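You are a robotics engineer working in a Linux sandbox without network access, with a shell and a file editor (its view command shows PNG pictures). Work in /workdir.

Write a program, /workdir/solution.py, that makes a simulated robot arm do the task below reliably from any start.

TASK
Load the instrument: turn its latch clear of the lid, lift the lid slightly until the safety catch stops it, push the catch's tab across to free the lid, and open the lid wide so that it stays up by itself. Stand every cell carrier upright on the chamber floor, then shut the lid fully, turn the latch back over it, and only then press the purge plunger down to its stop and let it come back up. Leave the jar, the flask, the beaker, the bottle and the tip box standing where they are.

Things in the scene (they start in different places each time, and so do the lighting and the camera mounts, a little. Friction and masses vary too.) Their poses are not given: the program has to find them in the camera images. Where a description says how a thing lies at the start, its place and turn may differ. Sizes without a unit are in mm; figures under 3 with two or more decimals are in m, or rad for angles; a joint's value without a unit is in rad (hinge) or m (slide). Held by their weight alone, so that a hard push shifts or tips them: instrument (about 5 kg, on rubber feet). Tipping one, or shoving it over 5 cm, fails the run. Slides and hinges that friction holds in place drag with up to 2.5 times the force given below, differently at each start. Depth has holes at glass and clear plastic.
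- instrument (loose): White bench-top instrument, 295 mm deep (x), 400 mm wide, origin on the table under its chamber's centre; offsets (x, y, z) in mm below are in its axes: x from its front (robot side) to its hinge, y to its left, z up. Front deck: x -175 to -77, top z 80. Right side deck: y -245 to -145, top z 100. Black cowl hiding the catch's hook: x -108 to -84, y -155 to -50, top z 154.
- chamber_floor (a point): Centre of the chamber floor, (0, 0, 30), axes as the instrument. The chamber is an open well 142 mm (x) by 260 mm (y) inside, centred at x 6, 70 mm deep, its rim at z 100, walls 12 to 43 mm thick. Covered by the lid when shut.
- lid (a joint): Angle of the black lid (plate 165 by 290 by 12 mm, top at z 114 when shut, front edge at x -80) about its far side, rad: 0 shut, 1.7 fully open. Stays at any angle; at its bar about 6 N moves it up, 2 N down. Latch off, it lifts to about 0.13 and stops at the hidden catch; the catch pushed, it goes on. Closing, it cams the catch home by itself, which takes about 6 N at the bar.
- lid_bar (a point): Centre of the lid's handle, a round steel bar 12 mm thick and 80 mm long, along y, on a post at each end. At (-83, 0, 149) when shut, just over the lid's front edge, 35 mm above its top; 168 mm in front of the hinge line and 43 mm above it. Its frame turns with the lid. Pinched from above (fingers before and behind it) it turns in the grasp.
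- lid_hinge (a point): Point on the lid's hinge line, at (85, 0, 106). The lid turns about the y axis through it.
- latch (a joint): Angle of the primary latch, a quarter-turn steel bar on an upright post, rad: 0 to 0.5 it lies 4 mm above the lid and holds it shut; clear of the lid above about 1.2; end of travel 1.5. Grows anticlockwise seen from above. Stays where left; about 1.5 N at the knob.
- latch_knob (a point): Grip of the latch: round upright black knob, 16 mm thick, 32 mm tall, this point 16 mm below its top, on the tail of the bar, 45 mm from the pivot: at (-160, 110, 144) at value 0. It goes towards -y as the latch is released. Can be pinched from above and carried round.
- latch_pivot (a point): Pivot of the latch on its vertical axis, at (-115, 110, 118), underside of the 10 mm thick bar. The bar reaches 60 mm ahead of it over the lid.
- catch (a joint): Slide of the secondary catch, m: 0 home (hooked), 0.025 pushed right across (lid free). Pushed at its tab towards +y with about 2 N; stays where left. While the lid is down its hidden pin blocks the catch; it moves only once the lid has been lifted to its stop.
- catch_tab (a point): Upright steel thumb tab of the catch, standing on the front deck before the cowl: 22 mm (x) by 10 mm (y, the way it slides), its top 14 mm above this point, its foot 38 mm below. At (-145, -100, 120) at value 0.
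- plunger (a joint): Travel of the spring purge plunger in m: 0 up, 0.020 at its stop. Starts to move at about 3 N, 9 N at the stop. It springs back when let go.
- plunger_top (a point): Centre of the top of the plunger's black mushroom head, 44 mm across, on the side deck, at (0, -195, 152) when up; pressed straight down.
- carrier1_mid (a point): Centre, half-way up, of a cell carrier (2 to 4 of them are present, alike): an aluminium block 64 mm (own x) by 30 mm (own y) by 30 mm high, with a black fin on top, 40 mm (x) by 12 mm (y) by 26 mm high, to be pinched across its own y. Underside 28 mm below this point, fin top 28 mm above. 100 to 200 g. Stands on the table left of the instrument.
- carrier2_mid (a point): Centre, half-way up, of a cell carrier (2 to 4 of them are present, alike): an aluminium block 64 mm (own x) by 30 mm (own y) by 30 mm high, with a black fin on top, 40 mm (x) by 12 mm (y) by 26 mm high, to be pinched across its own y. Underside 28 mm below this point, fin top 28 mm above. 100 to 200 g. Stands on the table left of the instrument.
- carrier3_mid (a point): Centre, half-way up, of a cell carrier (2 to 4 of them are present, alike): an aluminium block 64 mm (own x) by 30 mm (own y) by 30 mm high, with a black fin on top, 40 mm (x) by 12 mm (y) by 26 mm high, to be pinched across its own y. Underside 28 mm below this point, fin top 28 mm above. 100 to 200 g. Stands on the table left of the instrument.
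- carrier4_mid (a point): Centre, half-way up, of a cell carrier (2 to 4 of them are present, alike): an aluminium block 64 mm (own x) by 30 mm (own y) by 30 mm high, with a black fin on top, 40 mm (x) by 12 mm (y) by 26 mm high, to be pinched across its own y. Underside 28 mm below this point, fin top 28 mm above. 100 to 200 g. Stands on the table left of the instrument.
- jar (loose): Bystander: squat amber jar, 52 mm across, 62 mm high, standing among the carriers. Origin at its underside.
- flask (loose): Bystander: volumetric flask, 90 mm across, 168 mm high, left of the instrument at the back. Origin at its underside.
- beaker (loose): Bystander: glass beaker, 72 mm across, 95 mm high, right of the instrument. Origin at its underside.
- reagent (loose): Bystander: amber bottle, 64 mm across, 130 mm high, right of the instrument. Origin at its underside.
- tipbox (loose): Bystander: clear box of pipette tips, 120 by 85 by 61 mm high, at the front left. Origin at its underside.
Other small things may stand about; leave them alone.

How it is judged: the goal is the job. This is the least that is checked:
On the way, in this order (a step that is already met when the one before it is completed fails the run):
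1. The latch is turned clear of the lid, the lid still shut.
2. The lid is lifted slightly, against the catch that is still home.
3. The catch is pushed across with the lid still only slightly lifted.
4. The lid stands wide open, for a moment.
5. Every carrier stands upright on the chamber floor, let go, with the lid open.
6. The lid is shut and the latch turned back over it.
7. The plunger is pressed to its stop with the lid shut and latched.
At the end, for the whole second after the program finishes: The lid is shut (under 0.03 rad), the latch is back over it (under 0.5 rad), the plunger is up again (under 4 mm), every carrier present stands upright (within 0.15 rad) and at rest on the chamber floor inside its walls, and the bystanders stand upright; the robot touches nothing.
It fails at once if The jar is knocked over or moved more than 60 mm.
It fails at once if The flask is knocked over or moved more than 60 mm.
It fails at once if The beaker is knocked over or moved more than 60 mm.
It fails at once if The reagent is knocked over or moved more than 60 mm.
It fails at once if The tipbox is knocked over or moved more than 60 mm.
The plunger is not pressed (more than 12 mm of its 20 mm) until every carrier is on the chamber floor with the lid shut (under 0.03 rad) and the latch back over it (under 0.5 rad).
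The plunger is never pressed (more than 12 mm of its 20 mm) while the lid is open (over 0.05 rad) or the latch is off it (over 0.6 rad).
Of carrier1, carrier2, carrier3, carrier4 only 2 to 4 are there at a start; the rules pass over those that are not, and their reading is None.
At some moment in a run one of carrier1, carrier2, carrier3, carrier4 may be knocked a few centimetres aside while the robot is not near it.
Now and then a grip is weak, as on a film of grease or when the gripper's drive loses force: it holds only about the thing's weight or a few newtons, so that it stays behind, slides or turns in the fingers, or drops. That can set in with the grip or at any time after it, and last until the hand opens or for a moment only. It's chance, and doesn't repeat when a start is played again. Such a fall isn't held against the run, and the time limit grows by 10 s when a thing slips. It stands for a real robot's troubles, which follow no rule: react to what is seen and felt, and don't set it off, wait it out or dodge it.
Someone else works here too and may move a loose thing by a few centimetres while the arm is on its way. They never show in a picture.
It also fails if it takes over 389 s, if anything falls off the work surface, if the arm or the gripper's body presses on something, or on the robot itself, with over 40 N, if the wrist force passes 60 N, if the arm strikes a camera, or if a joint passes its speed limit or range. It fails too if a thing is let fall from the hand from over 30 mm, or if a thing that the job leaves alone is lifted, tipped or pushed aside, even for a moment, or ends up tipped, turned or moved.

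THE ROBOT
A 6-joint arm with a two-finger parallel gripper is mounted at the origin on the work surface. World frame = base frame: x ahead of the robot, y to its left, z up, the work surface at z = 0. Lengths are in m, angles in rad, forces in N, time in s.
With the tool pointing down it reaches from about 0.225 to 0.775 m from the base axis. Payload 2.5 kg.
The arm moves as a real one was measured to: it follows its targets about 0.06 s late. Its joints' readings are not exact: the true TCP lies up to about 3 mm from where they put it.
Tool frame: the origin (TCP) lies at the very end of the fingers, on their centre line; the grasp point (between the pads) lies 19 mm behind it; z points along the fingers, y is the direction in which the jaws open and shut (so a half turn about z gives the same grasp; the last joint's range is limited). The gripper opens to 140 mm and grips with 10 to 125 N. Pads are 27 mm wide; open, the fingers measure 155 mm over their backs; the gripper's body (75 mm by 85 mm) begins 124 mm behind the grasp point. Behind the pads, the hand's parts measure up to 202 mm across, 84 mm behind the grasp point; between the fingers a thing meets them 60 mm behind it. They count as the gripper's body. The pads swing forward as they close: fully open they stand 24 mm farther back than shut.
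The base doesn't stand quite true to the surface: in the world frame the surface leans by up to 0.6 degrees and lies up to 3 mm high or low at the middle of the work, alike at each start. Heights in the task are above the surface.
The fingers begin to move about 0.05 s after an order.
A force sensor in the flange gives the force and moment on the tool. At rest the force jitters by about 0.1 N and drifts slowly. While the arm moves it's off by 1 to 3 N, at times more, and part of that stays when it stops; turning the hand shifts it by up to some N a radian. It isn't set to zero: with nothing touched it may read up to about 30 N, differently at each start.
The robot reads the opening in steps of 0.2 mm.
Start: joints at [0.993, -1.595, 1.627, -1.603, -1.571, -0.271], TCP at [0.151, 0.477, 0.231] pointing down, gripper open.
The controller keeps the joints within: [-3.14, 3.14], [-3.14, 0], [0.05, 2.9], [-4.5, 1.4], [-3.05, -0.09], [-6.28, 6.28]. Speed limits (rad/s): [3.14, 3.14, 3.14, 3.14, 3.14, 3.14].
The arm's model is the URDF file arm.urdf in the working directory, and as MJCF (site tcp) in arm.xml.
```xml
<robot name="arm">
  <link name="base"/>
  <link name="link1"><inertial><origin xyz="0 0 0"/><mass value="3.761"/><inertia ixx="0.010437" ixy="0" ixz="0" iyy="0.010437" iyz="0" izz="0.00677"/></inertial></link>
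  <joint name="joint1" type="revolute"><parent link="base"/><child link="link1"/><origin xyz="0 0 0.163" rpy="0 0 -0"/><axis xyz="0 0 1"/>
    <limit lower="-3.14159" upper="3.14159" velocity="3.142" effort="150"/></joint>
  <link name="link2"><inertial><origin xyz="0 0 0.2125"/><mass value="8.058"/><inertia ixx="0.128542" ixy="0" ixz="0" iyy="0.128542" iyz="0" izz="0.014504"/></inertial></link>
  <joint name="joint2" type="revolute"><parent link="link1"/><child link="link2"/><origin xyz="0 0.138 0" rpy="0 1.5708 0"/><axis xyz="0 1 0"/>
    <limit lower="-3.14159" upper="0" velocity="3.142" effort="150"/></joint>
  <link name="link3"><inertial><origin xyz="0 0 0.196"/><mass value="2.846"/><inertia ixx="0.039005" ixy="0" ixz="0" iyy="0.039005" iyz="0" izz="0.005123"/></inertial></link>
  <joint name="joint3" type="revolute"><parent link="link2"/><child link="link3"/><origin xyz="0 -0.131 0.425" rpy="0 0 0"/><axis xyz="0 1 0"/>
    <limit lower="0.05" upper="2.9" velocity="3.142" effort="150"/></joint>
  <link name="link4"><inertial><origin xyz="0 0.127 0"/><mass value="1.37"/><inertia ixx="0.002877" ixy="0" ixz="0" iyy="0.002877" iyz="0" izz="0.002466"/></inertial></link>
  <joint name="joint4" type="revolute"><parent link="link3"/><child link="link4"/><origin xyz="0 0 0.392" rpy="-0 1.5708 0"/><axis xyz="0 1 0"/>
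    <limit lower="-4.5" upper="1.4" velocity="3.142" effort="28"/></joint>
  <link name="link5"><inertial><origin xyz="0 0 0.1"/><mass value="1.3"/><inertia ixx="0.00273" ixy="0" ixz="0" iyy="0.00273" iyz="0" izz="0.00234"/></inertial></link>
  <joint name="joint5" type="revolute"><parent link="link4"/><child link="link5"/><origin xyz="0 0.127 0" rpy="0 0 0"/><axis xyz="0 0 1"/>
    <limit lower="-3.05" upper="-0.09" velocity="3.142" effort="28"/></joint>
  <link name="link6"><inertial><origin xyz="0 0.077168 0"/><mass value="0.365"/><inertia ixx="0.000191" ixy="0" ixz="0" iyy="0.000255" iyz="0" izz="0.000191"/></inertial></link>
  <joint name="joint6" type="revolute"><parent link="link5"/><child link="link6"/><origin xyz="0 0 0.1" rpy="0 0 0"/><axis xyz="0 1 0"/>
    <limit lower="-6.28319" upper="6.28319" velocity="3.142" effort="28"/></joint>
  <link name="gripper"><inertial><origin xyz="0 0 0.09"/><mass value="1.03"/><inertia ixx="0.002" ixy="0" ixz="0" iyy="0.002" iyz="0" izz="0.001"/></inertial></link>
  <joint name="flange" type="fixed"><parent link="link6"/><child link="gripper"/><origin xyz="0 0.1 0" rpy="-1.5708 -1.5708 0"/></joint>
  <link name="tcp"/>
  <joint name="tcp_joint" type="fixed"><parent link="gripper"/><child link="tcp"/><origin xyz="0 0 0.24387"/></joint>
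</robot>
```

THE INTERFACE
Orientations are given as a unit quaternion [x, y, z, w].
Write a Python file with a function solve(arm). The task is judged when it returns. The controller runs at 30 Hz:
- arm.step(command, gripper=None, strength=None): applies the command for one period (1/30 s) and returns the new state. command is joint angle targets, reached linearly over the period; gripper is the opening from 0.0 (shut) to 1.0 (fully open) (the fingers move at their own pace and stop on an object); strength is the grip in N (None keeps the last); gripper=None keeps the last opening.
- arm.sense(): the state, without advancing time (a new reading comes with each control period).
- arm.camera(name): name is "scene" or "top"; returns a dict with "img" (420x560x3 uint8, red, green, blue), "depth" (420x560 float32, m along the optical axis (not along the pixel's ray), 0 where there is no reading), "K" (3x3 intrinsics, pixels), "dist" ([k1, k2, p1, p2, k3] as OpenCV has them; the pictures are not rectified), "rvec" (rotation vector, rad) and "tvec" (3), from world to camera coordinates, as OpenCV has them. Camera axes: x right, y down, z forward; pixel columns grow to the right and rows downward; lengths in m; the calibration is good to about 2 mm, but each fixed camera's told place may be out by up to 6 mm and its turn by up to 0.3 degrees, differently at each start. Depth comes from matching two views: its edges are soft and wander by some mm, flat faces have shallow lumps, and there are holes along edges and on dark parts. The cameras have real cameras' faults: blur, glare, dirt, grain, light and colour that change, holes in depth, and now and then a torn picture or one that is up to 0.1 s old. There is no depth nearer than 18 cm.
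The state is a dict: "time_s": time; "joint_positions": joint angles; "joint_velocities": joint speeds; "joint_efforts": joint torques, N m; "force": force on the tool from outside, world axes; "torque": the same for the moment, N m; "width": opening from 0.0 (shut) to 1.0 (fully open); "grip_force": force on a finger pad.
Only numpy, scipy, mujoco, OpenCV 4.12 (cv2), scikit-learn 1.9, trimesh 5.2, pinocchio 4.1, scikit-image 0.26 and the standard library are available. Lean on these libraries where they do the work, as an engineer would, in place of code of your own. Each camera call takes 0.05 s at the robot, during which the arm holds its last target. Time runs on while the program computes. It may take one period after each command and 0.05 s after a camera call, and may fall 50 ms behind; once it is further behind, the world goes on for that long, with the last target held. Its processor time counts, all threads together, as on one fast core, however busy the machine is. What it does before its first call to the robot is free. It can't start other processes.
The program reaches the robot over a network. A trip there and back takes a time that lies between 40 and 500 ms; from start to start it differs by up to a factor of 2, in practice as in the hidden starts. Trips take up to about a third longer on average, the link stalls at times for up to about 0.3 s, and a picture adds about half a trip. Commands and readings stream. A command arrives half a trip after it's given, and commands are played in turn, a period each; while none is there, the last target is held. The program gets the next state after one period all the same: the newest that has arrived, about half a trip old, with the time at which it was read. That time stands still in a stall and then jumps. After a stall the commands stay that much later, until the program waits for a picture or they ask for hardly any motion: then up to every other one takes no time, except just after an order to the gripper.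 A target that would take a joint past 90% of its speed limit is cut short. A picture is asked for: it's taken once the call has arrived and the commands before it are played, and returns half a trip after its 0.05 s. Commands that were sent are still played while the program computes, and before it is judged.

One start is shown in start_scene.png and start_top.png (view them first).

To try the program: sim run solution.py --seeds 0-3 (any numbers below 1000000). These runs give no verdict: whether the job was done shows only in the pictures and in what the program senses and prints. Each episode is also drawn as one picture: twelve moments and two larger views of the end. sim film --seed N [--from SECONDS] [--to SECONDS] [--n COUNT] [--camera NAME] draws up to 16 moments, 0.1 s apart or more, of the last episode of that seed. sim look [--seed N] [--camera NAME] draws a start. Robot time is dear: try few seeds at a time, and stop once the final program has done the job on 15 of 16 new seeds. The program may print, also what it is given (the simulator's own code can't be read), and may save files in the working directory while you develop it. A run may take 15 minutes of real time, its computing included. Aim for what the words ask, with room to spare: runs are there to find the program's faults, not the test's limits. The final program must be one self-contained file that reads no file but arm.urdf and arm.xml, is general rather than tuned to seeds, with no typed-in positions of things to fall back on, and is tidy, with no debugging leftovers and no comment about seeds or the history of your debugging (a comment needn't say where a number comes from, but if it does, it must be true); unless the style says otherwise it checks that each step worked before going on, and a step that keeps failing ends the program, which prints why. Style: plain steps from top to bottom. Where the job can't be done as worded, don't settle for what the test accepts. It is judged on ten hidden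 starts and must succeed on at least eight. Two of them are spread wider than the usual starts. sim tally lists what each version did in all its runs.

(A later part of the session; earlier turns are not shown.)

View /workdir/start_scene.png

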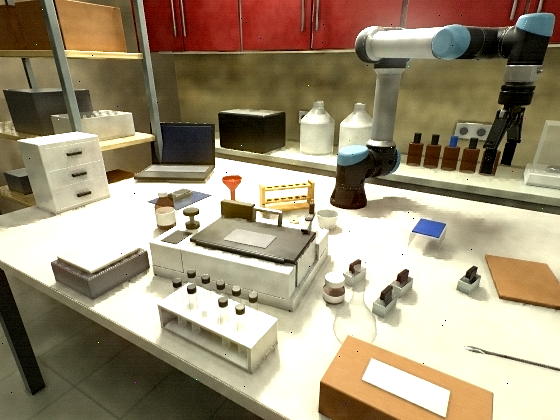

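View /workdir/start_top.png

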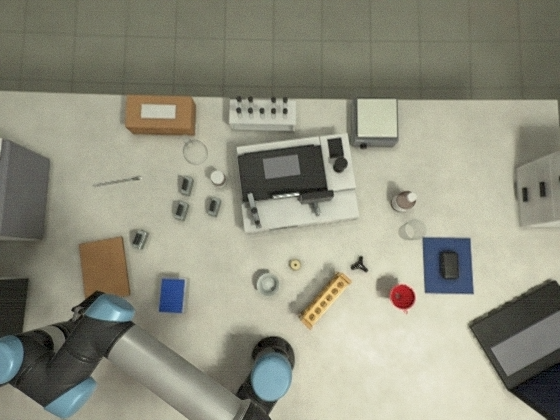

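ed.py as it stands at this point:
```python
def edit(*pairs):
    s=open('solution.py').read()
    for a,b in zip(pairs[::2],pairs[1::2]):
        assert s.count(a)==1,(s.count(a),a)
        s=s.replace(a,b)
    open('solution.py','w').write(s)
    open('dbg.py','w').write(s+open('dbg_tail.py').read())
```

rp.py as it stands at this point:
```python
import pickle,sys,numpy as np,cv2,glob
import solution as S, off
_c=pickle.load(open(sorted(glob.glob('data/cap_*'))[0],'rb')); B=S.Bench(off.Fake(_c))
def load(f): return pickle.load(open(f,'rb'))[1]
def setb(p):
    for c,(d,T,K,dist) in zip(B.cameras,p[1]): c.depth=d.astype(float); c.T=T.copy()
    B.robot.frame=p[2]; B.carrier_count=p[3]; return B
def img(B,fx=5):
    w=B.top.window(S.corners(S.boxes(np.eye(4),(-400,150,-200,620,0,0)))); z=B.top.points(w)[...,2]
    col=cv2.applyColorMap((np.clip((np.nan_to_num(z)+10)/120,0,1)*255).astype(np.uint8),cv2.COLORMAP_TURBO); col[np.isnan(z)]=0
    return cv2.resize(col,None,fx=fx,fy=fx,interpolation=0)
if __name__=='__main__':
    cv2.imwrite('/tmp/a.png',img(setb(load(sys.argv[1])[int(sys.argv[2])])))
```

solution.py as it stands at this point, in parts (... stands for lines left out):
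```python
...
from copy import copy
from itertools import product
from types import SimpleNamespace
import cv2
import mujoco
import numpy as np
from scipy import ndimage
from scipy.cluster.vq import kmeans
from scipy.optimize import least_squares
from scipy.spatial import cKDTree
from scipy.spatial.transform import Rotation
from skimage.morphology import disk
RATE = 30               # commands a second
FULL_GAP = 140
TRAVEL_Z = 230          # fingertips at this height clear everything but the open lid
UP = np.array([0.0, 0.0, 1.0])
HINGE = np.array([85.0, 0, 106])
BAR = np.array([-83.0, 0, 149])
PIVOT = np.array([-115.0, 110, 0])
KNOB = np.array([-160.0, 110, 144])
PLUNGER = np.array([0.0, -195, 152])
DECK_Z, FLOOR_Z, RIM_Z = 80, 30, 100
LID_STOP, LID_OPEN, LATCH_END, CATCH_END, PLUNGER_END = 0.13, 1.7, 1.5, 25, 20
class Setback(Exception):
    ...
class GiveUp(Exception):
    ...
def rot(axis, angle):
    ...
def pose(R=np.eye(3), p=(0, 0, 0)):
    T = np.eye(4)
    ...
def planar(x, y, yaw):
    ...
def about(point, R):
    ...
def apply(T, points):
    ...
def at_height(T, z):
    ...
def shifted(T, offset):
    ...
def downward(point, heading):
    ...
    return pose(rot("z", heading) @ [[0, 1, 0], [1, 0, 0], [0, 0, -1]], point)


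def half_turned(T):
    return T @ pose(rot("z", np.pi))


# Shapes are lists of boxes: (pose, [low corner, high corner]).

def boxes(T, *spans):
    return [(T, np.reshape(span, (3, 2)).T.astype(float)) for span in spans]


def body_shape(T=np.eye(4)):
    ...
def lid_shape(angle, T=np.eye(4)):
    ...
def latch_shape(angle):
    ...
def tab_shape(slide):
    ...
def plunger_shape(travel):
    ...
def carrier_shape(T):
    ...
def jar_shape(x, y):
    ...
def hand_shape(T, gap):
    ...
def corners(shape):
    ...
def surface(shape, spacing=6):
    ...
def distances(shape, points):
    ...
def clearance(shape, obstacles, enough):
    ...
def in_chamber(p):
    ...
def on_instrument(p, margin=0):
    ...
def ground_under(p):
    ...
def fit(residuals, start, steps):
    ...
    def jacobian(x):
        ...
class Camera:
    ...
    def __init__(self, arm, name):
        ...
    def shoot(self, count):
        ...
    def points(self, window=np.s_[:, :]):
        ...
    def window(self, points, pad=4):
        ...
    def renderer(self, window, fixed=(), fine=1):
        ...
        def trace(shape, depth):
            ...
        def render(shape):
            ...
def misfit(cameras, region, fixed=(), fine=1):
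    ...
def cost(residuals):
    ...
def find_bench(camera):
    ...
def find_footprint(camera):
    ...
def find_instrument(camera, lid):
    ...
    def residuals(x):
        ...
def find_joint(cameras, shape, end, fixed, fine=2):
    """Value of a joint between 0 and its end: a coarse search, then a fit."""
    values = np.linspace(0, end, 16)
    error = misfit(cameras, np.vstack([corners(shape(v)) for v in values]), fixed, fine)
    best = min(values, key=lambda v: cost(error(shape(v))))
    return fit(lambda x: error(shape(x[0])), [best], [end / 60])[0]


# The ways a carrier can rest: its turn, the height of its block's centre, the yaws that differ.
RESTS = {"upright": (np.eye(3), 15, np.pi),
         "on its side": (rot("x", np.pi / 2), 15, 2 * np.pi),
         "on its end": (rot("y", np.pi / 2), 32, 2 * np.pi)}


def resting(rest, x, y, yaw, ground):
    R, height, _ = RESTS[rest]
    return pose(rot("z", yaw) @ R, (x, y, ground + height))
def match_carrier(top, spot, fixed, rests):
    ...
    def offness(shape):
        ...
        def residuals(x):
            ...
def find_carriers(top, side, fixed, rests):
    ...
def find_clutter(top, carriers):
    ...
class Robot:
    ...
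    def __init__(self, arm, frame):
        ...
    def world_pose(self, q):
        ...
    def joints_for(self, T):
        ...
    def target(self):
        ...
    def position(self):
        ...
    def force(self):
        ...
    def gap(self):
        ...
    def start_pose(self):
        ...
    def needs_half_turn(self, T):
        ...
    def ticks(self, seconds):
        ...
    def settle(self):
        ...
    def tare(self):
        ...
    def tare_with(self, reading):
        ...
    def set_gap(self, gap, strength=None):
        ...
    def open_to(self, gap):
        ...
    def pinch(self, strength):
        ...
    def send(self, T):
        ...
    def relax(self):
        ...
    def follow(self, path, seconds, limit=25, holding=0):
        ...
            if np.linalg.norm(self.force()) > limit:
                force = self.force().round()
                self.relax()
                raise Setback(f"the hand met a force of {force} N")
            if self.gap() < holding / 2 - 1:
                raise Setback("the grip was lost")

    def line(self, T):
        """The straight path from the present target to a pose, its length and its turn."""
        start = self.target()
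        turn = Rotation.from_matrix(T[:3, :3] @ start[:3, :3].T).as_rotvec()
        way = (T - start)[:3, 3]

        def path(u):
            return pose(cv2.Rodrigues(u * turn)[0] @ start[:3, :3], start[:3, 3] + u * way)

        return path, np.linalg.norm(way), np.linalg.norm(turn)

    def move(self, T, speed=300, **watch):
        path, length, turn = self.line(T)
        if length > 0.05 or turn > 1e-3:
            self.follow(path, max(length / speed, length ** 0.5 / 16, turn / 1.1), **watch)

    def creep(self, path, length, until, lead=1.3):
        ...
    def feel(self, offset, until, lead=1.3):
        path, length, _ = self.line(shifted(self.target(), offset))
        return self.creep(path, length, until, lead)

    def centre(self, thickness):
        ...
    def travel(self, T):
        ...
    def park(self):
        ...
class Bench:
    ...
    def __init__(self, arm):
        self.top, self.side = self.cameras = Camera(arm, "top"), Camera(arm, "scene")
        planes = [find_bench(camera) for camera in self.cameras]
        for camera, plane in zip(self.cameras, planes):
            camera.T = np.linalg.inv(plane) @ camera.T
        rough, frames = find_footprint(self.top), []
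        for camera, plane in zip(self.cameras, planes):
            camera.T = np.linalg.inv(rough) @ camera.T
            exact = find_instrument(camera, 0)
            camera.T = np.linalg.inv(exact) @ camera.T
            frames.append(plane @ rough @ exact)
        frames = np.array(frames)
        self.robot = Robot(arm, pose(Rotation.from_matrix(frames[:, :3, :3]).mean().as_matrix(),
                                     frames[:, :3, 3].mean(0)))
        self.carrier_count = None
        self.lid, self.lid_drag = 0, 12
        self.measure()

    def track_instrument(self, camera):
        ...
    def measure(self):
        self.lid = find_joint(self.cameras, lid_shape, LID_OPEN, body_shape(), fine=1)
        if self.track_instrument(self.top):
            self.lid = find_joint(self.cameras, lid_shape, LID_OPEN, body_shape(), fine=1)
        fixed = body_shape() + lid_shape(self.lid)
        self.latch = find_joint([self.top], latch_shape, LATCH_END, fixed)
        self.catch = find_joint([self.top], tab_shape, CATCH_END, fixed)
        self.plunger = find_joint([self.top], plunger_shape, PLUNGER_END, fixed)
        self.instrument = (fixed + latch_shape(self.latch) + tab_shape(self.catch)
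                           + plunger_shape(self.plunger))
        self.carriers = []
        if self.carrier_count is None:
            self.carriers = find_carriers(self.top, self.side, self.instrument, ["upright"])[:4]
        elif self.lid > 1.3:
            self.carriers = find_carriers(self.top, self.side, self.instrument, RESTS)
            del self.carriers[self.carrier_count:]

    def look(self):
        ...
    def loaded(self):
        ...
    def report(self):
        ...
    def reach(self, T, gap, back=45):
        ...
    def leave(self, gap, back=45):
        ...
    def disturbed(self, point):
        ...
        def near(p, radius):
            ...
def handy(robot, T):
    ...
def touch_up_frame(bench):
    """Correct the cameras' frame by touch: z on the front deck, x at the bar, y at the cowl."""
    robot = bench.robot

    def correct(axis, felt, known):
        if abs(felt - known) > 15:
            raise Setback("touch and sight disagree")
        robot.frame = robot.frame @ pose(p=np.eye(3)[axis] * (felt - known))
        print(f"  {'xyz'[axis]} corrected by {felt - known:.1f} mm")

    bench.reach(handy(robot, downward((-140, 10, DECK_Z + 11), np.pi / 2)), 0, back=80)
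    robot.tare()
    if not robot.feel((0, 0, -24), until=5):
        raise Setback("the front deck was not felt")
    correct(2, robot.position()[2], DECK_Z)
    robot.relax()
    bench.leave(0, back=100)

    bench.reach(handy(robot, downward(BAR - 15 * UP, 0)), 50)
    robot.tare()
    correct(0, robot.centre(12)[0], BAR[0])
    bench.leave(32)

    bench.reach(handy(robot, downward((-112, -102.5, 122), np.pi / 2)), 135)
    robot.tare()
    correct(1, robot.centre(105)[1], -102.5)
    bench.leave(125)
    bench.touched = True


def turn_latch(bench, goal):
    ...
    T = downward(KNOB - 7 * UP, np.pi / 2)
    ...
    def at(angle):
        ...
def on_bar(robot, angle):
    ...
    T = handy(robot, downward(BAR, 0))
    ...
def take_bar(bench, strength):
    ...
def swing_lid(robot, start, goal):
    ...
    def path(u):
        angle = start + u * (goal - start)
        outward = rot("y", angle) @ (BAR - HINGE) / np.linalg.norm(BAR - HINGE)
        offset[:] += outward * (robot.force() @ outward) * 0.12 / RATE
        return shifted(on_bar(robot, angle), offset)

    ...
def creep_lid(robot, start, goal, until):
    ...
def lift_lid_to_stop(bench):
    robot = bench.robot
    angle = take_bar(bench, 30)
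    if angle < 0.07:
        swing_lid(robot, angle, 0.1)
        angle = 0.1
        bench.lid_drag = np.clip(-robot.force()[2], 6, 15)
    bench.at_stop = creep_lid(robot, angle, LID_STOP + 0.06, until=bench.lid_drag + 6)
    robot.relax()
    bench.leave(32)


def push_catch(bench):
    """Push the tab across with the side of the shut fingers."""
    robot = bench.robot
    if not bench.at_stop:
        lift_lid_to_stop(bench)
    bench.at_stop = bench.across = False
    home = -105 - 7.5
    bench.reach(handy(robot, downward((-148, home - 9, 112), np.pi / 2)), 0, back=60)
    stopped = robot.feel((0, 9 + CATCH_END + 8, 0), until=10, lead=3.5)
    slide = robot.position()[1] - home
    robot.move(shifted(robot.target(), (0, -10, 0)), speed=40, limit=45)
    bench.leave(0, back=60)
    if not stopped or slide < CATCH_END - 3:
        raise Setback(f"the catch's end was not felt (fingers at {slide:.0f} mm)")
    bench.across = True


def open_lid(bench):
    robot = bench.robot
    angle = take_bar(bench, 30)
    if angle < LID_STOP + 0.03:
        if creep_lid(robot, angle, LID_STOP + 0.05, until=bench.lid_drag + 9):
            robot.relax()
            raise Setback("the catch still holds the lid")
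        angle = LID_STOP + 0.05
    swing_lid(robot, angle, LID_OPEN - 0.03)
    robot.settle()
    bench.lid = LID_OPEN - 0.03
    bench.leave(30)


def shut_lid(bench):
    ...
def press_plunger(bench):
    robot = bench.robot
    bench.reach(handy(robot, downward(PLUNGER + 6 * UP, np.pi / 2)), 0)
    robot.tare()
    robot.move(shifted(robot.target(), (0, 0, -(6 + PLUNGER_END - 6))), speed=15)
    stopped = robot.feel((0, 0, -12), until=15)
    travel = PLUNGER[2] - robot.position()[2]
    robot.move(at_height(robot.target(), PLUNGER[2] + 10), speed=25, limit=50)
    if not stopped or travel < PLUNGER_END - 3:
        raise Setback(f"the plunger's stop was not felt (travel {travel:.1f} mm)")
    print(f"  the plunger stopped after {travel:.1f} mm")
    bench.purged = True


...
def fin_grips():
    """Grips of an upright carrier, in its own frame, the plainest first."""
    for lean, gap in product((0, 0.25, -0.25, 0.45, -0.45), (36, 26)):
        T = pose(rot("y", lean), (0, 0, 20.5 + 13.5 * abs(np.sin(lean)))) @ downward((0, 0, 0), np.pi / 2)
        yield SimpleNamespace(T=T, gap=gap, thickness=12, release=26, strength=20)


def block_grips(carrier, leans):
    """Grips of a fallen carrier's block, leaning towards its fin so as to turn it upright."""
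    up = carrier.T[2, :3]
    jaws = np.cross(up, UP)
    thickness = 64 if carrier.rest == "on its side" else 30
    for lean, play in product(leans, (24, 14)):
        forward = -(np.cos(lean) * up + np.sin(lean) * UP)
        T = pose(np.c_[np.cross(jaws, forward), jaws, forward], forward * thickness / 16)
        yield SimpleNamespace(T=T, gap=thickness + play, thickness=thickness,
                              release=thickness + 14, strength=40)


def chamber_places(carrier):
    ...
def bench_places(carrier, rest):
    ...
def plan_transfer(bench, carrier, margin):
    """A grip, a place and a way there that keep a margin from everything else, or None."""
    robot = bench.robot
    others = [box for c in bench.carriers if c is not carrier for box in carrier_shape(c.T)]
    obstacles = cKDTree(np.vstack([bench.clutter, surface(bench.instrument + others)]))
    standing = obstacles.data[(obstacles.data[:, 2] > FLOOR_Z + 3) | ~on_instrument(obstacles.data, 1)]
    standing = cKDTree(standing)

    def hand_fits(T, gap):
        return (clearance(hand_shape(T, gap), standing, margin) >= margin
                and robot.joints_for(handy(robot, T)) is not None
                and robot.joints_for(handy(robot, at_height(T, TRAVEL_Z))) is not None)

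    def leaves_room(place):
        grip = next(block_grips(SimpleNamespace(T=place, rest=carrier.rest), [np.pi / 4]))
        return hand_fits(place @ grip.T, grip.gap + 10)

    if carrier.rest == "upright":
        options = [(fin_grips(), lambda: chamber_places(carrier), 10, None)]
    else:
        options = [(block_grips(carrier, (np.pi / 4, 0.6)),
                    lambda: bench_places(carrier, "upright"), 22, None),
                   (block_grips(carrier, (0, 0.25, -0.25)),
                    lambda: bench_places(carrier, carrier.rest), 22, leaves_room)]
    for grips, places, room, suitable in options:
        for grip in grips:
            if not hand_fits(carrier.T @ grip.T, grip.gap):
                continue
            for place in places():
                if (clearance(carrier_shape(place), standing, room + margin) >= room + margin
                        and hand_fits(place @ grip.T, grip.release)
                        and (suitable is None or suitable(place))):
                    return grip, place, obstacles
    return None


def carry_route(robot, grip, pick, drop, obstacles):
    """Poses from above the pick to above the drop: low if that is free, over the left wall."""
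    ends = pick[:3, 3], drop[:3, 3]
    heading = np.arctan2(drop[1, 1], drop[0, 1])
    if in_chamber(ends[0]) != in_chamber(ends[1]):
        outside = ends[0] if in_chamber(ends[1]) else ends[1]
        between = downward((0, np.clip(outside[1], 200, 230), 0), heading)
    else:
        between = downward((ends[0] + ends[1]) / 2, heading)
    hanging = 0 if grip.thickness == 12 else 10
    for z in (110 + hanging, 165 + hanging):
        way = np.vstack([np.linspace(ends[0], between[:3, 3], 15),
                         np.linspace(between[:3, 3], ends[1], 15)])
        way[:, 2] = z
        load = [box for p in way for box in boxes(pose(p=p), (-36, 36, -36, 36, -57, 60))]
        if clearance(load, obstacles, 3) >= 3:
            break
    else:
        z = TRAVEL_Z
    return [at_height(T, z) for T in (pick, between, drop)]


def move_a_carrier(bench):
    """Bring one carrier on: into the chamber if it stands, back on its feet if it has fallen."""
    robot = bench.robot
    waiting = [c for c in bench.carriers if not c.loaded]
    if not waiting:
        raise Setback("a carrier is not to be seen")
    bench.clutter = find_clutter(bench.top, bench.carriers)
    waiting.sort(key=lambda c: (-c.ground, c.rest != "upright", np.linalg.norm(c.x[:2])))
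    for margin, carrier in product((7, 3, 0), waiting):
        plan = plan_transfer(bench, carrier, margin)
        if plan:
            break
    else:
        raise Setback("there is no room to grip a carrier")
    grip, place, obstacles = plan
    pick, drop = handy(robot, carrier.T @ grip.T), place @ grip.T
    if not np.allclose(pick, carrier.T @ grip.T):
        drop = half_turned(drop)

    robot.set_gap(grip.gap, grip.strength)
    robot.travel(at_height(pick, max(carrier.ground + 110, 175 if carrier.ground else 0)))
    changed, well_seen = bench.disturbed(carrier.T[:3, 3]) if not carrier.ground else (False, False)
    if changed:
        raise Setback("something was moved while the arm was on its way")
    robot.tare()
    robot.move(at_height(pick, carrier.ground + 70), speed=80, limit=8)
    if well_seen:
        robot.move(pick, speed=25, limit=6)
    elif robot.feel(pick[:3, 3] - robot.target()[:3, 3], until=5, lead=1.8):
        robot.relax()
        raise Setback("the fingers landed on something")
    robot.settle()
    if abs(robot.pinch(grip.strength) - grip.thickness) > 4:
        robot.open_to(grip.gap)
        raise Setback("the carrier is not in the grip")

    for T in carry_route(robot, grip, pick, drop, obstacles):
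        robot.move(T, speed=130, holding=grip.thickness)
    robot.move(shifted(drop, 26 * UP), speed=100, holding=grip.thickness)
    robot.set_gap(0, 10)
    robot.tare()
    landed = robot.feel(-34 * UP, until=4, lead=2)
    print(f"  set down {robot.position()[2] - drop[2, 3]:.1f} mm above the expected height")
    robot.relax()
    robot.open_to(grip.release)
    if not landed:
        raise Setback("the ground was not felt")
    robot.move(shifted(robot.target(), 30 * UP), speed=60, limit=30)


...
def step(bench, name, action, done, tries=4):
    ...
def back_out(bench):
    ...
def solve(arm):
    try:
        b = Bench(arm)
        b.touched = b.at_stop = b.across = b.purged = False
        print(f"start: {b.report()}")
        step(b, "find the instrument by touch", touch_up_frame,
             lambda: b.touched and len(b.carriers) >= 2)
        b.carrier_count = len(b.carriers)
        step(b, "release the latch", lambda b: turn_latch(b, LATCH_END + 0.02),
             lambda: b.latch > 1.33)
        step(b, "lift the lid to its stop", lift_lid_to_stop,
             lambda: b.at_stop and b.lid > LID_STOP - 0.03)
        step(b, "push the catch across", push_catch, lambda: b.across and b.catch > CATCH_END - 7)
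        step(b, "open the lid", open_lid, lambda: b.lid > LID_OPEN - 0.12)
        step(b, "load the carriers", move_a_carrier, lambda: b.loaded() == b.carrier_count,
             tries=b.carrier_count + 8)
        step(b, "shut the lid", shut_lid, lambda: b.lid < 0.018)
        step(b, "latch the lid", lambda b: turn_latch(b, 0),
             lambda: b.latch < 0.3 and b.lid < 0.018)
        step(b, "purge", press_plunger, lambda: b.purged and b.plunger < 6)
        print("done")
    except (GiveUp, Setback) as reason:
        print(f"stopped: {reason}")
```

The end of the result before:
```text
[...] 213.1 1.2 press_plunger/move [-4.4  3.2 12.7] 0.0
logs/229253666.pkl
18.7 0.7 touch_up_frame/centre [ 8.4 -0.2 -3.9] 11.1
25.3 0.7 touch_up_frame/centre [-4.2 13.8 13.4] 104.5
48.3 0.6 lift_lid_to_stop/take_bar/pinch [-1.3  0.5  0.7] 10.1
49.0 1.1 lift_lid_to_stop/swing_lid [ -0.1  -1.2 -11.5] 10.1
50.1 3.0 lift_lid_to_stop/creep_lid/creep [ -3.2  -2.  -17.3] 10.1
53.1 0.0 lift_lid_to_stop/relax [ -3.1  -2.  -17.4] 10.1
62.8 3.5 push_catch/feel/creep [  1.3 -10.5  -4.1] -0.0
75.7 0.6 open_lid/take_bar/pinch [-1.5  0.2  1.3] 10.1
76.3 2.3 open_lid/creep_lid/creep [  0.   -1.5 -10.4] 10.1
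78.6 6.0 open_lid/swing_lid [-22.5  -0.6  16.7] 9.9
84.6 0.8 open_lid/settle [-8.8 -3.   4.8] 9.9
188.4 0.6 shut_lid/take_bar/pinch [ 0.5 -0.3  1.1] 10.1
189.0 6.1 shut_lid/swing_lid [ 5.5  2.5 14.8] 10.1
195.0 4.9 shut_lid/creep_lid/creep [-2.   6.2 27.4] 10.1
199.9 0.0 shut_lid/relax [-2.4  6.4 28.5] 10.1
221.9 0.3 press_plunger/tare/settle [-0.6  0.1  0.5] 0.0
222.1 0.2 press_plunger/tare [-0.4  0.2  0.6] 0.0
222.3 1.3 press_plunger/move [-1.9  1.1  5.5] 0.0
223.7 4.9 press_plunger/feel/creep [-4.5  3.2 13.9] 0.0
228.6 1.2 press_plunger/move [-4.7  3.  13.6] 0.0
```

```bash
cd /workdir; cat > t4.py <<'E'
import pickle,sys,numpy as np
import solution as S, off
r=S.Robot(off.Fake({'s':{'joint_positions':np.zeros(6),'force':np.zeros(3)}}),np.eye(4))
L=pickle.load(open(sys.argv[1],'rb'))[0]
for l in L[::10]:
    if 'swing' in l[0] and 'lift' not in l[0] or 'shut_lid/creep' in l[0]:
        T=np.linalg.inv(l[7])@r.world_pose(l[3]); b=T[:3,3]-17*T[:3,2]-S.HINGE; u=b/np.linalg.norm(b); t=np.array([u[2],0,-u[0]])
        print(l[0][:9],'a=%.3f r=%.1f Fr=%.1f Ft=%.1f'%(np.arctan2(b[2],-b[0])-.2506,np.linalg.norm(b),l[4]@u,l[4]@t),'%.1f'%l[6])
E
python t4.py logs/229197365.pkl
```

```text
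open_lid/ a=0.173 r=173.4 Fr=-6.9 Ft=-10.3 29.9
open_lid/ a=0.177 r=173.4 Fr=-5.1 Ft=-10.4 29.9
open_lid/ a=0.203 r=173.4 Fr=-1.5 Ft=-9.8 30.0
open_lid/ a=0.246 r=173.4 Fr=1.8 Ft=-10.1 30.0
open_lid/ a=0.281 r=173.5 Fr=4.0 Ft=-9.1 30.1
open_lid/ a=0.317 r=173.6 Fr=7.1 Ft=-10.0 30.2
open_lid/ a=0.439 r=174.0 Fr=17.1 Ft=-10.6 30.6
open_lid/ a=0.542 r=174.5 Fr=24.9 Ft=-10.0 31.1
open_lid/ a=0.655 r=175.2 Fr=27.5 Ft=-10.5 31.1
open_lid/ a=0.783 r=176.3 Fr=26.8 Ft=-10.1 30.7
open_lid/ a=0.904 r=177.2 Fr=22.4 Ft=-10.0 30.2
open_lid/ a=1.026 r=177.8 Fr=15.2 Ft=-9.4 29.7
open_lid/ a=1.144 r=178.2 Fr=9.8 Ft=-9.7 29.8
open_lid/ a=1.254 r=178.4 Fr=6.8 Ft=-9.6 29.7
open_lid/ a=1.361 r=178.5 Fr=5.6 Ft=-8.7 29.6
open_lid/ a=1.456 r=178.4 Fr=5.7 Ft=-7.0 29.6
open_lid/ a=1.531 r=178.3 Fr=2.6 Ft=-6.4 29.4
open_lid/ a=1.593 r=178.2 Fr=2.0 Ft=-7.8 29.5
shut_lid/ a=1.668 r=173.6 Fr=0.8 Ft=1.5 30.9
shut_lid/ a=1.656 r=173.6 Fr=0.1 Ft=6.7 30.6
shut_lid/ a=1.623 r=173.7 Fr=-0.9 Ft=8.1 30.5
shut_lid/ a=1.568 r=173.9 Fr=0.3 Ft=7.7 30.4
shut_lid/ a=1.489 r=174.3 Fr=2.4 Ft=8.2 30.2
shut_lid/ a=1.398 r=174.7 Fr=4.5 Ft=8.5 30.1
shut_lid/ a=1.301 r=175.3 Fr=5.7 Ft=7.7 30.0
shut_lid/ a=1.185 r=176.0 Fr=12.1 Ft=6.7 30.2
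shut_lid/ a=1.065 r=175.9 Fr=11.9 Ft=7.2 30.3
shut_lid/ a=0.942 r=175.7 Fr=7.3 Ft=7.4 30.2
shut_lid/ a=0.822 r=175.5 Fr=3.9 Ft=6.6 30.1
shut_lid/ a=0.700 r=175.3 Fr=4.5 Ft=7.4 30.3
shut_lid/ a=0.582 r=175.1 Fr=5.0 Ft=6.4 30.3
shut_lid/ a=0.475 r=175.0 Fr=0.4 Ft=6.7 30.2
shut_lid/ a=0.380 r=174.8 Fr=0.7 Ft=6.5 30.2
shut_lid/ a=0.300 r=174.6 Fr=0.7 Ft=6.4 30.3
shut_lid/ a=0.237 r=174.4 Fr=-1.0 Ft=6.3 30.3
shut_lid/ a=0.194 r=174.3 Fr=0.0 Ft=5.8 30.3
shut_lid/ a=0.174 r=174.2 Fr=-1.1 Ft=5.8 30.4
shut_lid/ a=0.163 r=174.2 Fr=-0.3 Ft=6.3 30.5
shut_lid/ a=0.150 r=174.1 Fr=-0.9 Ft=6.9 30.5
shut_lid/ a=0.138 r=174.1 Fr=-1.0 Ft=6.3 30.5
shut_lid/ a=0.129 r=174.1 Fr=-0.9 Ft=6.1 30.5
shut_lid/ a=0.120 r=174.1 Fr=-1.1 Ft=6.0 30.6
shut_lid/ a=0.110 r=174.0 Fr=0.9 Ft=9.2 30.9
shut_lid/ a=0.100 r=174.0 Fr=0.2 Ft=9.2 31.0
shut_lid/ a=0.089 r=173.9 Fr=0.6 Ft=9.1 31.0
shut_lid/ a=0.079 r=173.9 Fr=0.8 Ft=7.8 31.0
shut_lid/ a=0.067 r=173.8 Fr=0.4 Ft=9.5 31.1
shut_lid/ a=0.057 r=173.8 Fr=-0.2 Ft=9.1 31.1
shut_lid/ a=0.046 r=173.8 Fr=-0.3 Ft=8.7 31.2
shut_lid/ a=0.035 r=173.7 Fr=-1.4 Ft=7.4 31.0
shut_lid/ a=0.023 r=173.7 Fr=-1.8 Ft=6.6 31.0
shut_lid/ a=0.009 r=173.7 Fr=-1.6 Ft=5.5 30.9
shut_lid/ a=0.002 r=173.6 Fr=7.7 Ft=22.3 32.6
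```

```bash
cd /workdir; python - <<'E'
from ed import edit
edit('''         "on its side": (rot("x", np.pi / 2), 15, 2 * np.pi),
''','''         "leaning": (rot("x", 0.9), 21, 2 * np.pi),
         "on its side": (rot("x", np.pi / 2), 15, 2 * np.pi),
''',
'''    def line(self, T):
        """The straight path from the present target to a pose, its length and its turn."""
        start = self.target()
        turn = Rotation.from_matrix(T[:3, :3] @ start[:3, :3].T).as_rotvec()
        way = (T - start)[:3, 3]

        def path(u):
            return pose(cv2.Rodrigues(u * turn)[0] @ start[:3, :3], start[:3, 3] + u * way)

        return path, np.linalg.norm(way), np.linalg.norm(turn)

''','',
'''# Shapes are lists''','''def line(start, end):
    """The straight path(0..1) between two poses, its length and its turn."""
    turn = Rotation.from_matrix(end[:3, :3] @ start[:3, :3].T).as_rotvec()
    way = (end - start)[:3, 3]

    def path(u):
        return pose(cv2.Rodrigues(u * turn)[0] @ start[:3, :3], start[:3, 3] + u * way)

    return path, np.linalg.norm(way), np.linalg.norm(turn)


# Shapes are lists''',
'self.line(T)','line(self.target(), T)',
'self.line(shifted(self.target(), offset))','line(self.target(), shifted(self.target(), offset))',
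'''        self.carrier_count = None
        self.lid, self.lid_drag = 0, 12
        self.measure()
''','''        self.carrier_count = 0
        self.lid, self.lid_drag = 0, 10
        self.felt = set()       # what the last action confirmed by touch
        self.measure()
''',
'''        self.carriers = []
        if self.carrier_count is None:
            self.carriers = find_carriers(self.top, self.side, self.instrument, ["upright"])[:4]
        elif self.lid > 1.3:
            self.carriers = find_carriers(self.top, self.side, self.instrument, RESTS)
            del self.carriers[self.carrier_count:]
''','''        self.carriers = []
        if "frame" not in self.felt or self.carrier_count < 2 or self.lid > 1.3:
            rests = RESTS if self.lid > 1.3 else ["upright"]
            found = find_carriers(self.top, self.side, self.instrument, rests)
            sure = sum(c.rest == "upright" and c.off < 6 for c in found)
            self.carrier_count = min(4, max(self.carrier_count, sure))
            self.carriers = found[:self.carrier_count]
''',
'''        self.felt = set()       # what the last action confirmed by touch''','''        self.felt = set()       # what has been confirmed by touch''',
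'''    bench.touched = True''','''    bench.felt.add("frame")''',
'* 0.12 / RATE','* 0.17 / RATE',
'''    if angle < 0.07:
        swing_lid(robot, angle, 0.1)
        angle = 0.1
        bench.lid_drag = np.clip(-robot.force()[2], 6, 15)
    bench.at_stop = creep_lid(robot, angle, LID_STOP + 0.06, until=bench.lid_drag + 6)
''','''    if angle < 0.095:
        swing_lid(robot, angle, 0.105)
        angle = 0.105
        bench.lid_drag = np.clip(-robot.force()[2], bench.lid_drag, 18)
    if creep_lid(robot, angle, LID_STOP + 0.06, until=bench.lid_drag + 6):
        bench.felt.add("lid stop")
''',
'''    if not bench.at_stop:
        lift_lid_to_stop(bench)
    bench.at_stop = bench.across = False
''','''    if "lid stop" not in bench.felt:
        lift_lid_to_stop(bench)
    bench.felt -= {"lid stop", "catch end"}
''',
'''    bench.across = True''','''    bench.felt.add("catch end")''',
'''    bench.purged = True''','''    bench.felt.add("plunger stop")''',
'''    angle = take_bar(bench, 30)
    if angle < LID_STOP + 0.03:''','''    angle = take_bar(bench, 25)
    if angle < LID_STOP + 0.03:''',
'''robot.feel((0, 0, -12), until=15)''','''robot.feel((0, 0, -12), until=15, lead=2.2)''',
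'''        yield SimpleNamespace(T=T, gap=gap, thickness=12, release=26, strength=20)
''','''        yield SimpleNamespace(T=T, gap=gap, thickness=12, release=26, strength=20)
    # Close beside something, the fin is taken by its ends instead.
    for aside in (0, 8, -8):
        yield SimpleNamespace(T=downward((0, aside, 20.5), 0), gap=58, thickness=40, release=52,
                              strength=20)
''',
'''    jaws = np.cross(up, UP)
    thickness = 64 if carrier.rest == "on its side" else 30
    for lean, play in product(leans, (24, 14)):
        forward = -(np.cos(lean) * up + np.sin(lean) * UP)
''','''    jaws = np.cross(up, UP) / np.linalg.norm(up[:2])
    thickness = 30 if carrier.rest == "on its end" else 64
    for lean, play in product(leans, (24, 14)):
        forward = -Rotation.from_rotvec(lean * jaws).apply(up)
''',
'''        options = [(block_grips(carrier, (np.pi / 4, 0.6)),
''','''        fallen_by = np.arccos(carrier.T[2, 2])
        options = [(block_grips(carrier, (fallen_by / 2, max(0, fallen_by - 0.95))),
''',
'''    hanging = 0 if grip.thickness == 12 else 10
    for z in (110 + hanging, 165 + hanging):
        way = np.vstack([np.linspace(ends[0], between[:3, 3], 15),
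                         np.linspace(between[:3, 3], ends[1], 15)])
        way[:, 2] = z
        load = [box for p in way for box in boxes(pose(p=p), (-36, 36, -36, 36, -57, 60))]
        if clearance(load, obstacles, 3) >= 3:
            break
    else:
        z = TRAVEL_Z
    return [at_height(T, z) for T in (pick, between, drop)]
''','''    for z in (110, 165, TRAVEL_Z):
        route = [at_height(T, z) for T in (pick, between, drop)]
        way = [line(a, b)[0](u) for a, b in zip(route, route[1:]) for u in np.linspace(0, 1, 15)]
        swept = [box for T in way for box in hand_shape(T, grip.thickness)
                 + boxes(pose(p=T[:3, 3]), (-36, 36, -36, 36, -57, 0))]
        if clearance(swept, obstacles, 4) >= 4:
            break
    return route
''',
'product((7, 3, 0), waiting)','product((7, 3, 0, -3), waiting)',
'''    if well_seen:
''','''    if well_seen and margin > 3:
''',
'''        b.touched = b.at_stop = b.across = b.purged = False
''','',
'''             lambda: b.touched and len(b.carriers) >= 2)
        b.carrier_count = len(b.carriers)
''','''             lambda: "frame" in b.felt and b.carrier_count >= 2)
''',
'b.at_stop and b.lid','"lid stop" in b.felt and b.lid',
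'''push_catch, lambda: b.across and''','''push_catch,
             lambda: "catch end" in b.felt and''',
'''        step(b, "purge", press_plunger, lambda: b.purged and b.plunger < 6)
''','''        plunger_up = b.plunger
        step(b, "purge", press_plunger,
             lambda: "plunger stop" in b.felt and b.plunger < plunger_up + 4)
''')
E
cat > syn.py <<'E'
from rp import *
import time
from scipy import ndimage as nd
np.set_printoptions(suppress=True,precision=1,linewidth=200)
rng=np.random.default_rng(int(sys.argv[1])); P=[p for f in sorted(glob.glob('logs/2*.pkl'))[1:6] for p in load(f) if p[3]]
def insert(cam,shape,fixed):
    w=cam.window(S.corners(shape),10); r=cam.renderer(w,fixed,2); d=r([])-r(shape); h,ww=d.shape
    g=[nd.gaussian_filter(rng.normal(size=d.shape),5,mode='wrap') for _ in 'xy']; g=[a/a.std()*.6 for a in g]
    yy,xx=np.mgrid[:h,:ww]; d=nd.map_coordinates(d,[yy+g[0],xx+g[1]],order=1,mode='nearest')
    base=r([]); old=base-cam.depth[w]
    cam.depth[w]=np.where(old>15,np.minimum(cam.depth[w],base-d),cam.depth[w]-d)
n=0
while n<int(sys.argv[2]):
    p=P[rng.integers(len(P))]; b=setb(p); b.carrier_count=0; b.felt={'frame'}; b.measure()
    if b.lid<1.3 or len(b.carriers)>3: continue
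    clutter=S.find_clutter(b.top,b.carriers); pts=np.vstack([clutter,S.surface(b.instrument+[x for c in b.carriers for x in S.carrier_shape(c.T)])])
    pts=pts[(pts[:,2]>33)|~S.on_instrument(pts,1)|~S.in_chamber(pts)]
    rest=rng.choice(list(S.RESTS),p=[.25,.1,.5,.15]); where=rng.choice(['ch','tab'])
    for _ in range(3000):
        x=(rng.uniform(-60,70),rng.uniform(-120,120)) if where=='ch' else (rng.uniform(-280,100),rng.uniform(170,550))
        T=S.resting(rest,*x,rng.uniform(0,6.28),30*(where=='ch')); q=pts[np.linalg.norm(pts[:,:2]-x,axis=1)<90].copy(); q=q[q[:,2]>T[2,3]-10]; 
        if not len(q): continue
        q[:,2]=T[2,3]; d=S.distances(S.carrier_shape(T),q).min()
        if 0<d<25: break
    else: continue
    n+=1; k=len(b.carriers)
    for c in b.cameras: insert(c,S.carrier_shape(T),b.instrument)
    b.carrier_count=k+1; t=time.process_time(); b.measure(); t=time.process_time()-t
    c=min(b.carriers,key=lambda c:np.linalg.norm((c.T-T)[:3,3])); e=np.linalg.norm((c.T-T)[:3,3]); ang=np.arccos(np.clip(min(abs(c.T[:3,0]@T[:3,0]),c.T[:3,2]@T[:3,2]),-1,1))
    s=f'{where} {rest:12} d={d:4.1f} n={len(b.carriers)}/{k+1} -> {c.rest:12} e={e:5.1f} a={ang:.2f} off={c.off:.1f} t={t:.1f} '+('BAD ' if e>6 or ang>.25 or len(b.carriers)!=k+1 else '')
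    if not c.loaded and e<30:
        t=time.process_time(); b.clutter=S.find_clutter(b.top,b.carriers)
        for m in (7,3,0,-3):
            pl=S.plan_transfer(b,c,m)
            if pl: break
        if pl:
            g,place,_=pl; G=c.T@g.T
            s+=f' m={m} th={g.thickness} gap={g.gap} tilt={np.arccos(-G[2,2]+-1e-9):.2f} to {place[:3,3]} up={place[2,2]:.0f} true clear={S.distances(S.hand_shape(G,g.gap),pts).min():.0f}'
        else: s+=' NOPLAN'
        s+=f' t={time.process_time()-t:.1f}'
    print(s)
E
export OMP_NUM_THREADS=1 OPENBLAS_NUM_THREADS=1; for i in 1 2 3 4; do python syn.py $i 16 > /tmp/s$i 2>&1 & done; wait; cat /tmp/s[1-4] | sort
```

```text
ch leaning      d= 0.9 n=4/4 -> leaning      e=  6.8 a=0.03 off=4.4 t=1.1 BAD  m=-3 th=64 gap=88 tilt=0.00 to [-60. 280.  15.] up=1 true clear=-3 t=0.2
ch leaning      d= 3.9 n=4/4 -> leaning      e=  0.4 a=0.01 off=3.5 t=1.2  NOPLAN t=0.2
ch on its end   d= 0.2 n=4/4 -> on its end   e=  0.5 a=0.03 off=5.5 t=1.2  m=0 th=30 gap=54 tilt=0.79 to [-60. 280.  15.] up=1 true clear=1 t=0.2
ch on its end   d= 2.3 n=4/4 -> on its end   e=  2.3 a=0.11 off=5.3 t=1.6  NOPLAN t=0.2
ch on its end   d= 6.9 n=4/4 -> on its end   e=  4.6 a=0.13 off=4.5 t=1.0  m=-3 th=30 gap=44 tilt=0.25 to [-60. 240.  32.] up=0 true clear=-2 t=0.2
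ch on its side  d= 0.2 n=4/4 -> on its side  e=  2.5 a=0.09 off=3.6 t=1.6  NOPLAN t=0.2
ch on its side  d= 0.3 n=4/4 -> on its side  e=  1.5 a=0.10 off=2.8 t=0.9  m=-3 th=64 gap=78 tilt=0.00 to [-60. 320.  15.] up=0 true clear=-2 t=0.3
ch on its side  d= 0.6 n=4/4 -> on its side  e=  2.9 a=0.04 off=3.1 t=1.6  NOPLAN t=0.1
ch on its side  d= 3.7 n=4/4 -> on its side  e=  3.1 a=0.11 off=4.2 t=1.3  NOPLAN t=0.2
ch on its side  d= 4.9 n=4/4 -> on its side  e=  3.0 a=0.03 off=2.9 t=1.7  NOPLAN t=0.2
ch on its side  d= 5.7 n=4/4 -> on its side  e=  0.9 a=0.06 off=3.1 t=1.7  m=-3 th=64 gap=88 tilt=0.00 to [-20. 360.  15.] up=0 true clear=-3 t=0.3
ch on its side  d= 6.4 n=4/4 -> on its side  e=  3.4 a=0.03 off=3.7 t=2.1  NOPLAN t=0.2
ch on its side  d= 7.7 n=4/4 -> on its side  e=  1.5 a=0.04 off=3.4 t=0.9  NOPLAN t=0.1
ch on its side  d= 8.3 n=4/4 -> on its side  e=  1.5 a=0.00 off=2.7 t=0.9  NOPLAN t=0.2
ch on its side  d= 8.8 n=4/4 -> on its side  e=  1.1 a=0.02 off=3.0 t=1.2  NOPLAN t=0.1
ch on its side  d=14.0 n=4/4 -> on its side  e=  0.4 a=0.09 off=3.1 t=2.2  m=-3 th=64 gap=78 tilt=0.25 to [-60. 320.  15.] up=0 true clear=-1 t=0.3
ch on its side  d=16.3 n=4/4 -> on its side  e=  0.7 a=0.09 off=2.7 t=1.6  m=-3 th=64 gap=78 tilt=0.00 to [-60. 280.  15.] up=0 true clear=-3 t=0.2
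ch on its side  d=20.5 n=4/4 -> on its side  e=  1.0 a=0.04 off=3.1 t=0.9  m=7 th=64 gap=88 tilt=0.25 to [-60. 320.  15.] up=0 true clear=11 t=0.1
ch on its side  d=20.6 n=4/4 -> on its side  e=  1.4 a=0.09 off=3.1 t=0.9  m=3 th=64 gap=78 tilt=0.00 to [-60. 320.  15.] up=0 true clear=5 t=0.2
ch on its side  d=24.2 n=4/4 -> on its side  e=  1.7 a=0.06 off=3.2 t=1.3  m=0 th=64 gap=78 tilt=0.00 to [-20. 360.  15.] up=0 true clear=3 t=0.2
ch on its side  d=24.4 n=4/4 -> on its side  e=  2.2 a=0.11 off=3.1 t=1.3  m=3 th=64 gap=78 tilt=0.00 to [-20. 360.  15.] up=0 true clear=6 t=0.2
ch on its side  d=24.8 n=4/4 -> on its side  e=  1.2 a=0.09 off=3.5 t=0.9  NOPLAN t=0.2
ch on its side  d=25.0 n=4/4 -> on its side  e=  4.3 a=0.02 off=3.8 t=2.0  m=7 th=64 gap=78 tilt=0.00 to [-60. 320.  15.] up=0 true clear=9 t=0.1
ch upright      d= 2.5 n=4/4 -> upright      e=  3.0 a=0.00 off=3.5 t=1.0 
ch upright      d= 3.7 n=4/4 -> upright      e=  1.8 a=0.07 off=5.8 t=1.2 
ch upright      d= 4.2 n=4/4 -> upright      e=  3.1 a=0.13 off=3.3 t=1.0 
ch upright      d= 6.5 n=4/4 -> upright      e=  1.2 a=0.01 off=3.6 t=1.1 
ch upright      d= 9.4 n=4/4 -> upright      e=  3.5 a=0.05 off=4.6 t=1.3 
ch upright      d=10.9 n=4/4 -> upright      e=  2.2 a=0.11 off=2.7 t=1.0 
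tab leaning      d= 5.2 n=4/4 -> leaning      e=  0.8 a=0.01 off=2.3 t=1.0  m=0 th=64 gap=88 tilt=0.45 to [-180.  320.   15.] up=1 true clear=12 t=0.1
tab leaning      d=11.2 n=4/4 -> leaning      e=  1.2 a=0.08 off=4.1 t=1.2  m=3 th=64 gap=88 tilt=0.00 to [-260.  360.   15.] up=1 true clear=17 t=0.1
tab leaning      d=21.9 n=4/4 -> leaning      e=  1.8 a=0.05 off=3.4 t=1.4  m=3 th=64 gap=88 tilt=0.00 to [-60. 400.  15.] up=1 true clear=29 t=0.2
tab leaning      d=22.9 n=4/4 -> leaning      e=  1.3 a=0.00 off=2.9 t=1.2  m=3 th=64 gap=88 tilt=0.00 to [-180.  320.   15.] up=1 true clear=5 t=0.1
tab leaning      d=23.8 n=4/4 -> leaning      e=  0.5 a=0.04 off=3.6 t=1.0  m=0 th=64 gap=88 tilt=0.25 to [-100.  320.   21.] up=1 true clear=33 t=0.1
tab on its end   d= 3.2 n=4/4 -> on its end   e=  0.5 a=0.06 off=5.0 t=1.3  NOPLAN t=0.1
tab on its end   d= 9.0 n=4/4 -> on its end   e=  0.7 a=0.02 off=4.9 t=1.7  NOPLAN t=0.1
tab on its end   d=10.5 n=4/4 -> on its end   e=  1.8 a=0.05 off=2.8 t=1.0  m=3 th=30 gap=54 tilt=0.25 to [-60. 320.  32.] up=0 true clear=5 t=0.2
tab on its end   d=11.5 n=4/4 -> on its end   e=  1.0 a=0.03 off=3.7 t=1.0  NOPLAN t=0.1
tab on its end   d=20.5 n=4/4 -> on its end   e=  0.5 a=0.06 off=3.6 t=1.6  NOPLAN t=0.1
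tab on its end   d=20.8 n=4/4 -> on its end   e=  1.9 a=0.02 off=2.3 t=1.0  m=7 th=30 gap=54 tilt=0.00 to [-260.  240.   32.] up=0 true clear=10 t=0.1
tab on its side  d= 4.8 n=4/4 -> on its side  e=  1.4 a=0.02 off=2.5 t=1.6  NOPLAN t=0.2
tab on its side  d= 5.5 n=4/4 -> on its side  e=  2.4 a=0.02 off=2.8 t=1.0  m=7 th=64 gap=88 tilt=0.00 to [-60. 320.  15.] up=0 true clear=10 t=0.1
tab on its side  d= 7.2 n=4/4 -> on its side  e=  0.5 a=0.02 off=2.6 t=1.3  m=7 th=64 gap=88 tilt=0.79 to [-260.  440.   15.] up=1 true clear=15 t=0.1
tab on its side  d= 9.5 n=4/4 -> on its side  e=  1.9 a=0.04 off=2.3 t=1.0  m=0 th=64 gap=88 tilt=0.00 to [-60. 320.  15.] up=0 true clear=1 t=0.2
tab on its side  d=11.2 n=4/4 -> on its side  e=  0.6 a=0.05 off=3.0 t=1.4  NOPLAN t=0.1
tab on its side  d=11.8 n=4/4 -> on its side  e=  2.5 a=0.00 off=2.5 t=0.9  m=7 th=64 gap=88 tilt=0.25 to [-180.  320.   15.] up=0 true clear=12 t=0.1
tab on its side  d=15.8 n=4/4 -> on its side  e=  1.1 a=0.01 off=2.5 t=1.8  m=7 th=64 gap=88 tilt=0.00 to [-100.  320.   15.] up=0 true clear=17 t=0.1
tab on its side  d=17.0 n=4/4 -> on its side  e=  2.1 a=0.01 off=2.4 t=1.0  m=3 th=64 gap=78 tilt=0.00 to [-260.  440.   15.] up=0 true clear=5 t=0.1
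tab on its side  d=17.4 n=4/4 -> on its side  e=  1.0 a=0.02 off=2.3 t=1.3  m=7 th=64 gap=88 tilt=0.79 to [-100.  320.   15.] up=1 true clear=12 t=0.1
tab on its side  d=19.5 n=4/4 -> on its side  e=  1.6 a=0.03 off=2.5 t=1.7  m=7 th=64 gap=88 tilt=0.00 to [-60. 320.  15.] up=0 true clear=11 t=0.1
tab on its side  d=21.6 n=4/4 -> on its side  e=  0.8 a=0.01 off=2.6 t=1.0  m=7 th=64 gap=78 tilt=0.00 to [-180.  320.   15.] up=0 true clear=9 t=0.1
tab on its side  d=21.6 n=4/4 -> on its side  e=  1.1 a=0.03 off=3.8 t=0.9  m=-3 th=64 gap=88 tilt=0.62 to [-60. 440.  15.] up=1 true clear=0 t=0.2
tab on its side  d=22.7 n=4/4 -> on its side  e=  0.5 a=0.01 off=2.9 t=1.4  m=7 th=64 gap=88 tilt=0.00 to [-20. 360.  15.] up=0 true clear=40 t=0.1
tab upright      d= 2.3 n=4/4 -> upright      e=  0.9 a=0.09 off=3.4 t=0.9  m=7 th=40 gap=58 tilt=0.00 to [  6. -35.  45.] up=1 true clear=8 t=0.1
tab upright      d= 2.5 n=4/4 -> upright      e=  0.7 a=0.02 off=3.9 t=1.0  m=7 th=12 gap=26 tilt=0.25 to [  6. -35.  45.] up=1 true clear=8 t=0.1
tab upright      d= 2.8 n=4/4 -> upright      e=  0.6 a=0.06 off=3.9 t=1.4  m=7 th=12 gap=36 tilt=0.00 to [  6. -35.  45.] up=1 true clear=19 t=0.1
tab upright      d= 4.5 n=4/4 -> upright      e=  1.1 a=0.04 off=5.1 t=1.7  m=7 th=12 gap=36 tilt=0.00 to [  6. -35.  45.] up=1 true clear=18 t=0.1
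tab upright      d= 8.9 n=4/4 -> upright      e=  1.9 a=0.02 off=3.0 t=1.0  m=7 th=12 gap=26 tilt=0.00 to [ 6. 70. 45.] up=1 true clear=8 t=0.1
tab upright      d= 9.8 n=4/4 -> upright      e=  1.4 a=0.09 off=4.2 t=1.1  m=7 th=12 gap=36 tilt=0.00 to [  6. -85.  45.] up=1 true clear=23 t=0.1
tab upright      d=11.0 n=4/4 -> upright      e=  0.8 a=0.01 off=2.6 t=0.7  m=7 th=12 gap=26 tilt=0.25 to [  6. -35.  45.] up=1 true clear=9 t=0.1
tab upright      d=15.0 n=4/4 -> upright      e=  1.6 a=0.03 off=2.2 t=1.0  m=7 th=12 gap=36 tilt=0.00 to [ 6. 70. 45.] up=1 true clear=32 t=0.1
tab upright      d=16.7 n=4/4 -> upright      e=  0.3 a=0.02 off=2.8 t=1.0  m=7 th=12 gap=36 tilt=0.00 to [  6. -85.  45.] up=1 true clear=31 t=0.1
tab upright      d=19.0 n=4/4 -> upright      e=  0.5 a=0.04 off=3.8 t=0.9  NOPLAN t=0.3
tab upright      d=21.1 n=4/4 -> upright      e=  0.8 a=0.00 off=3.4 t=0.7  m=7 th=12 gap=36 tilt=0.00 to [ 6. 15. 45.] up=1 true clear=14 t=0.1
```

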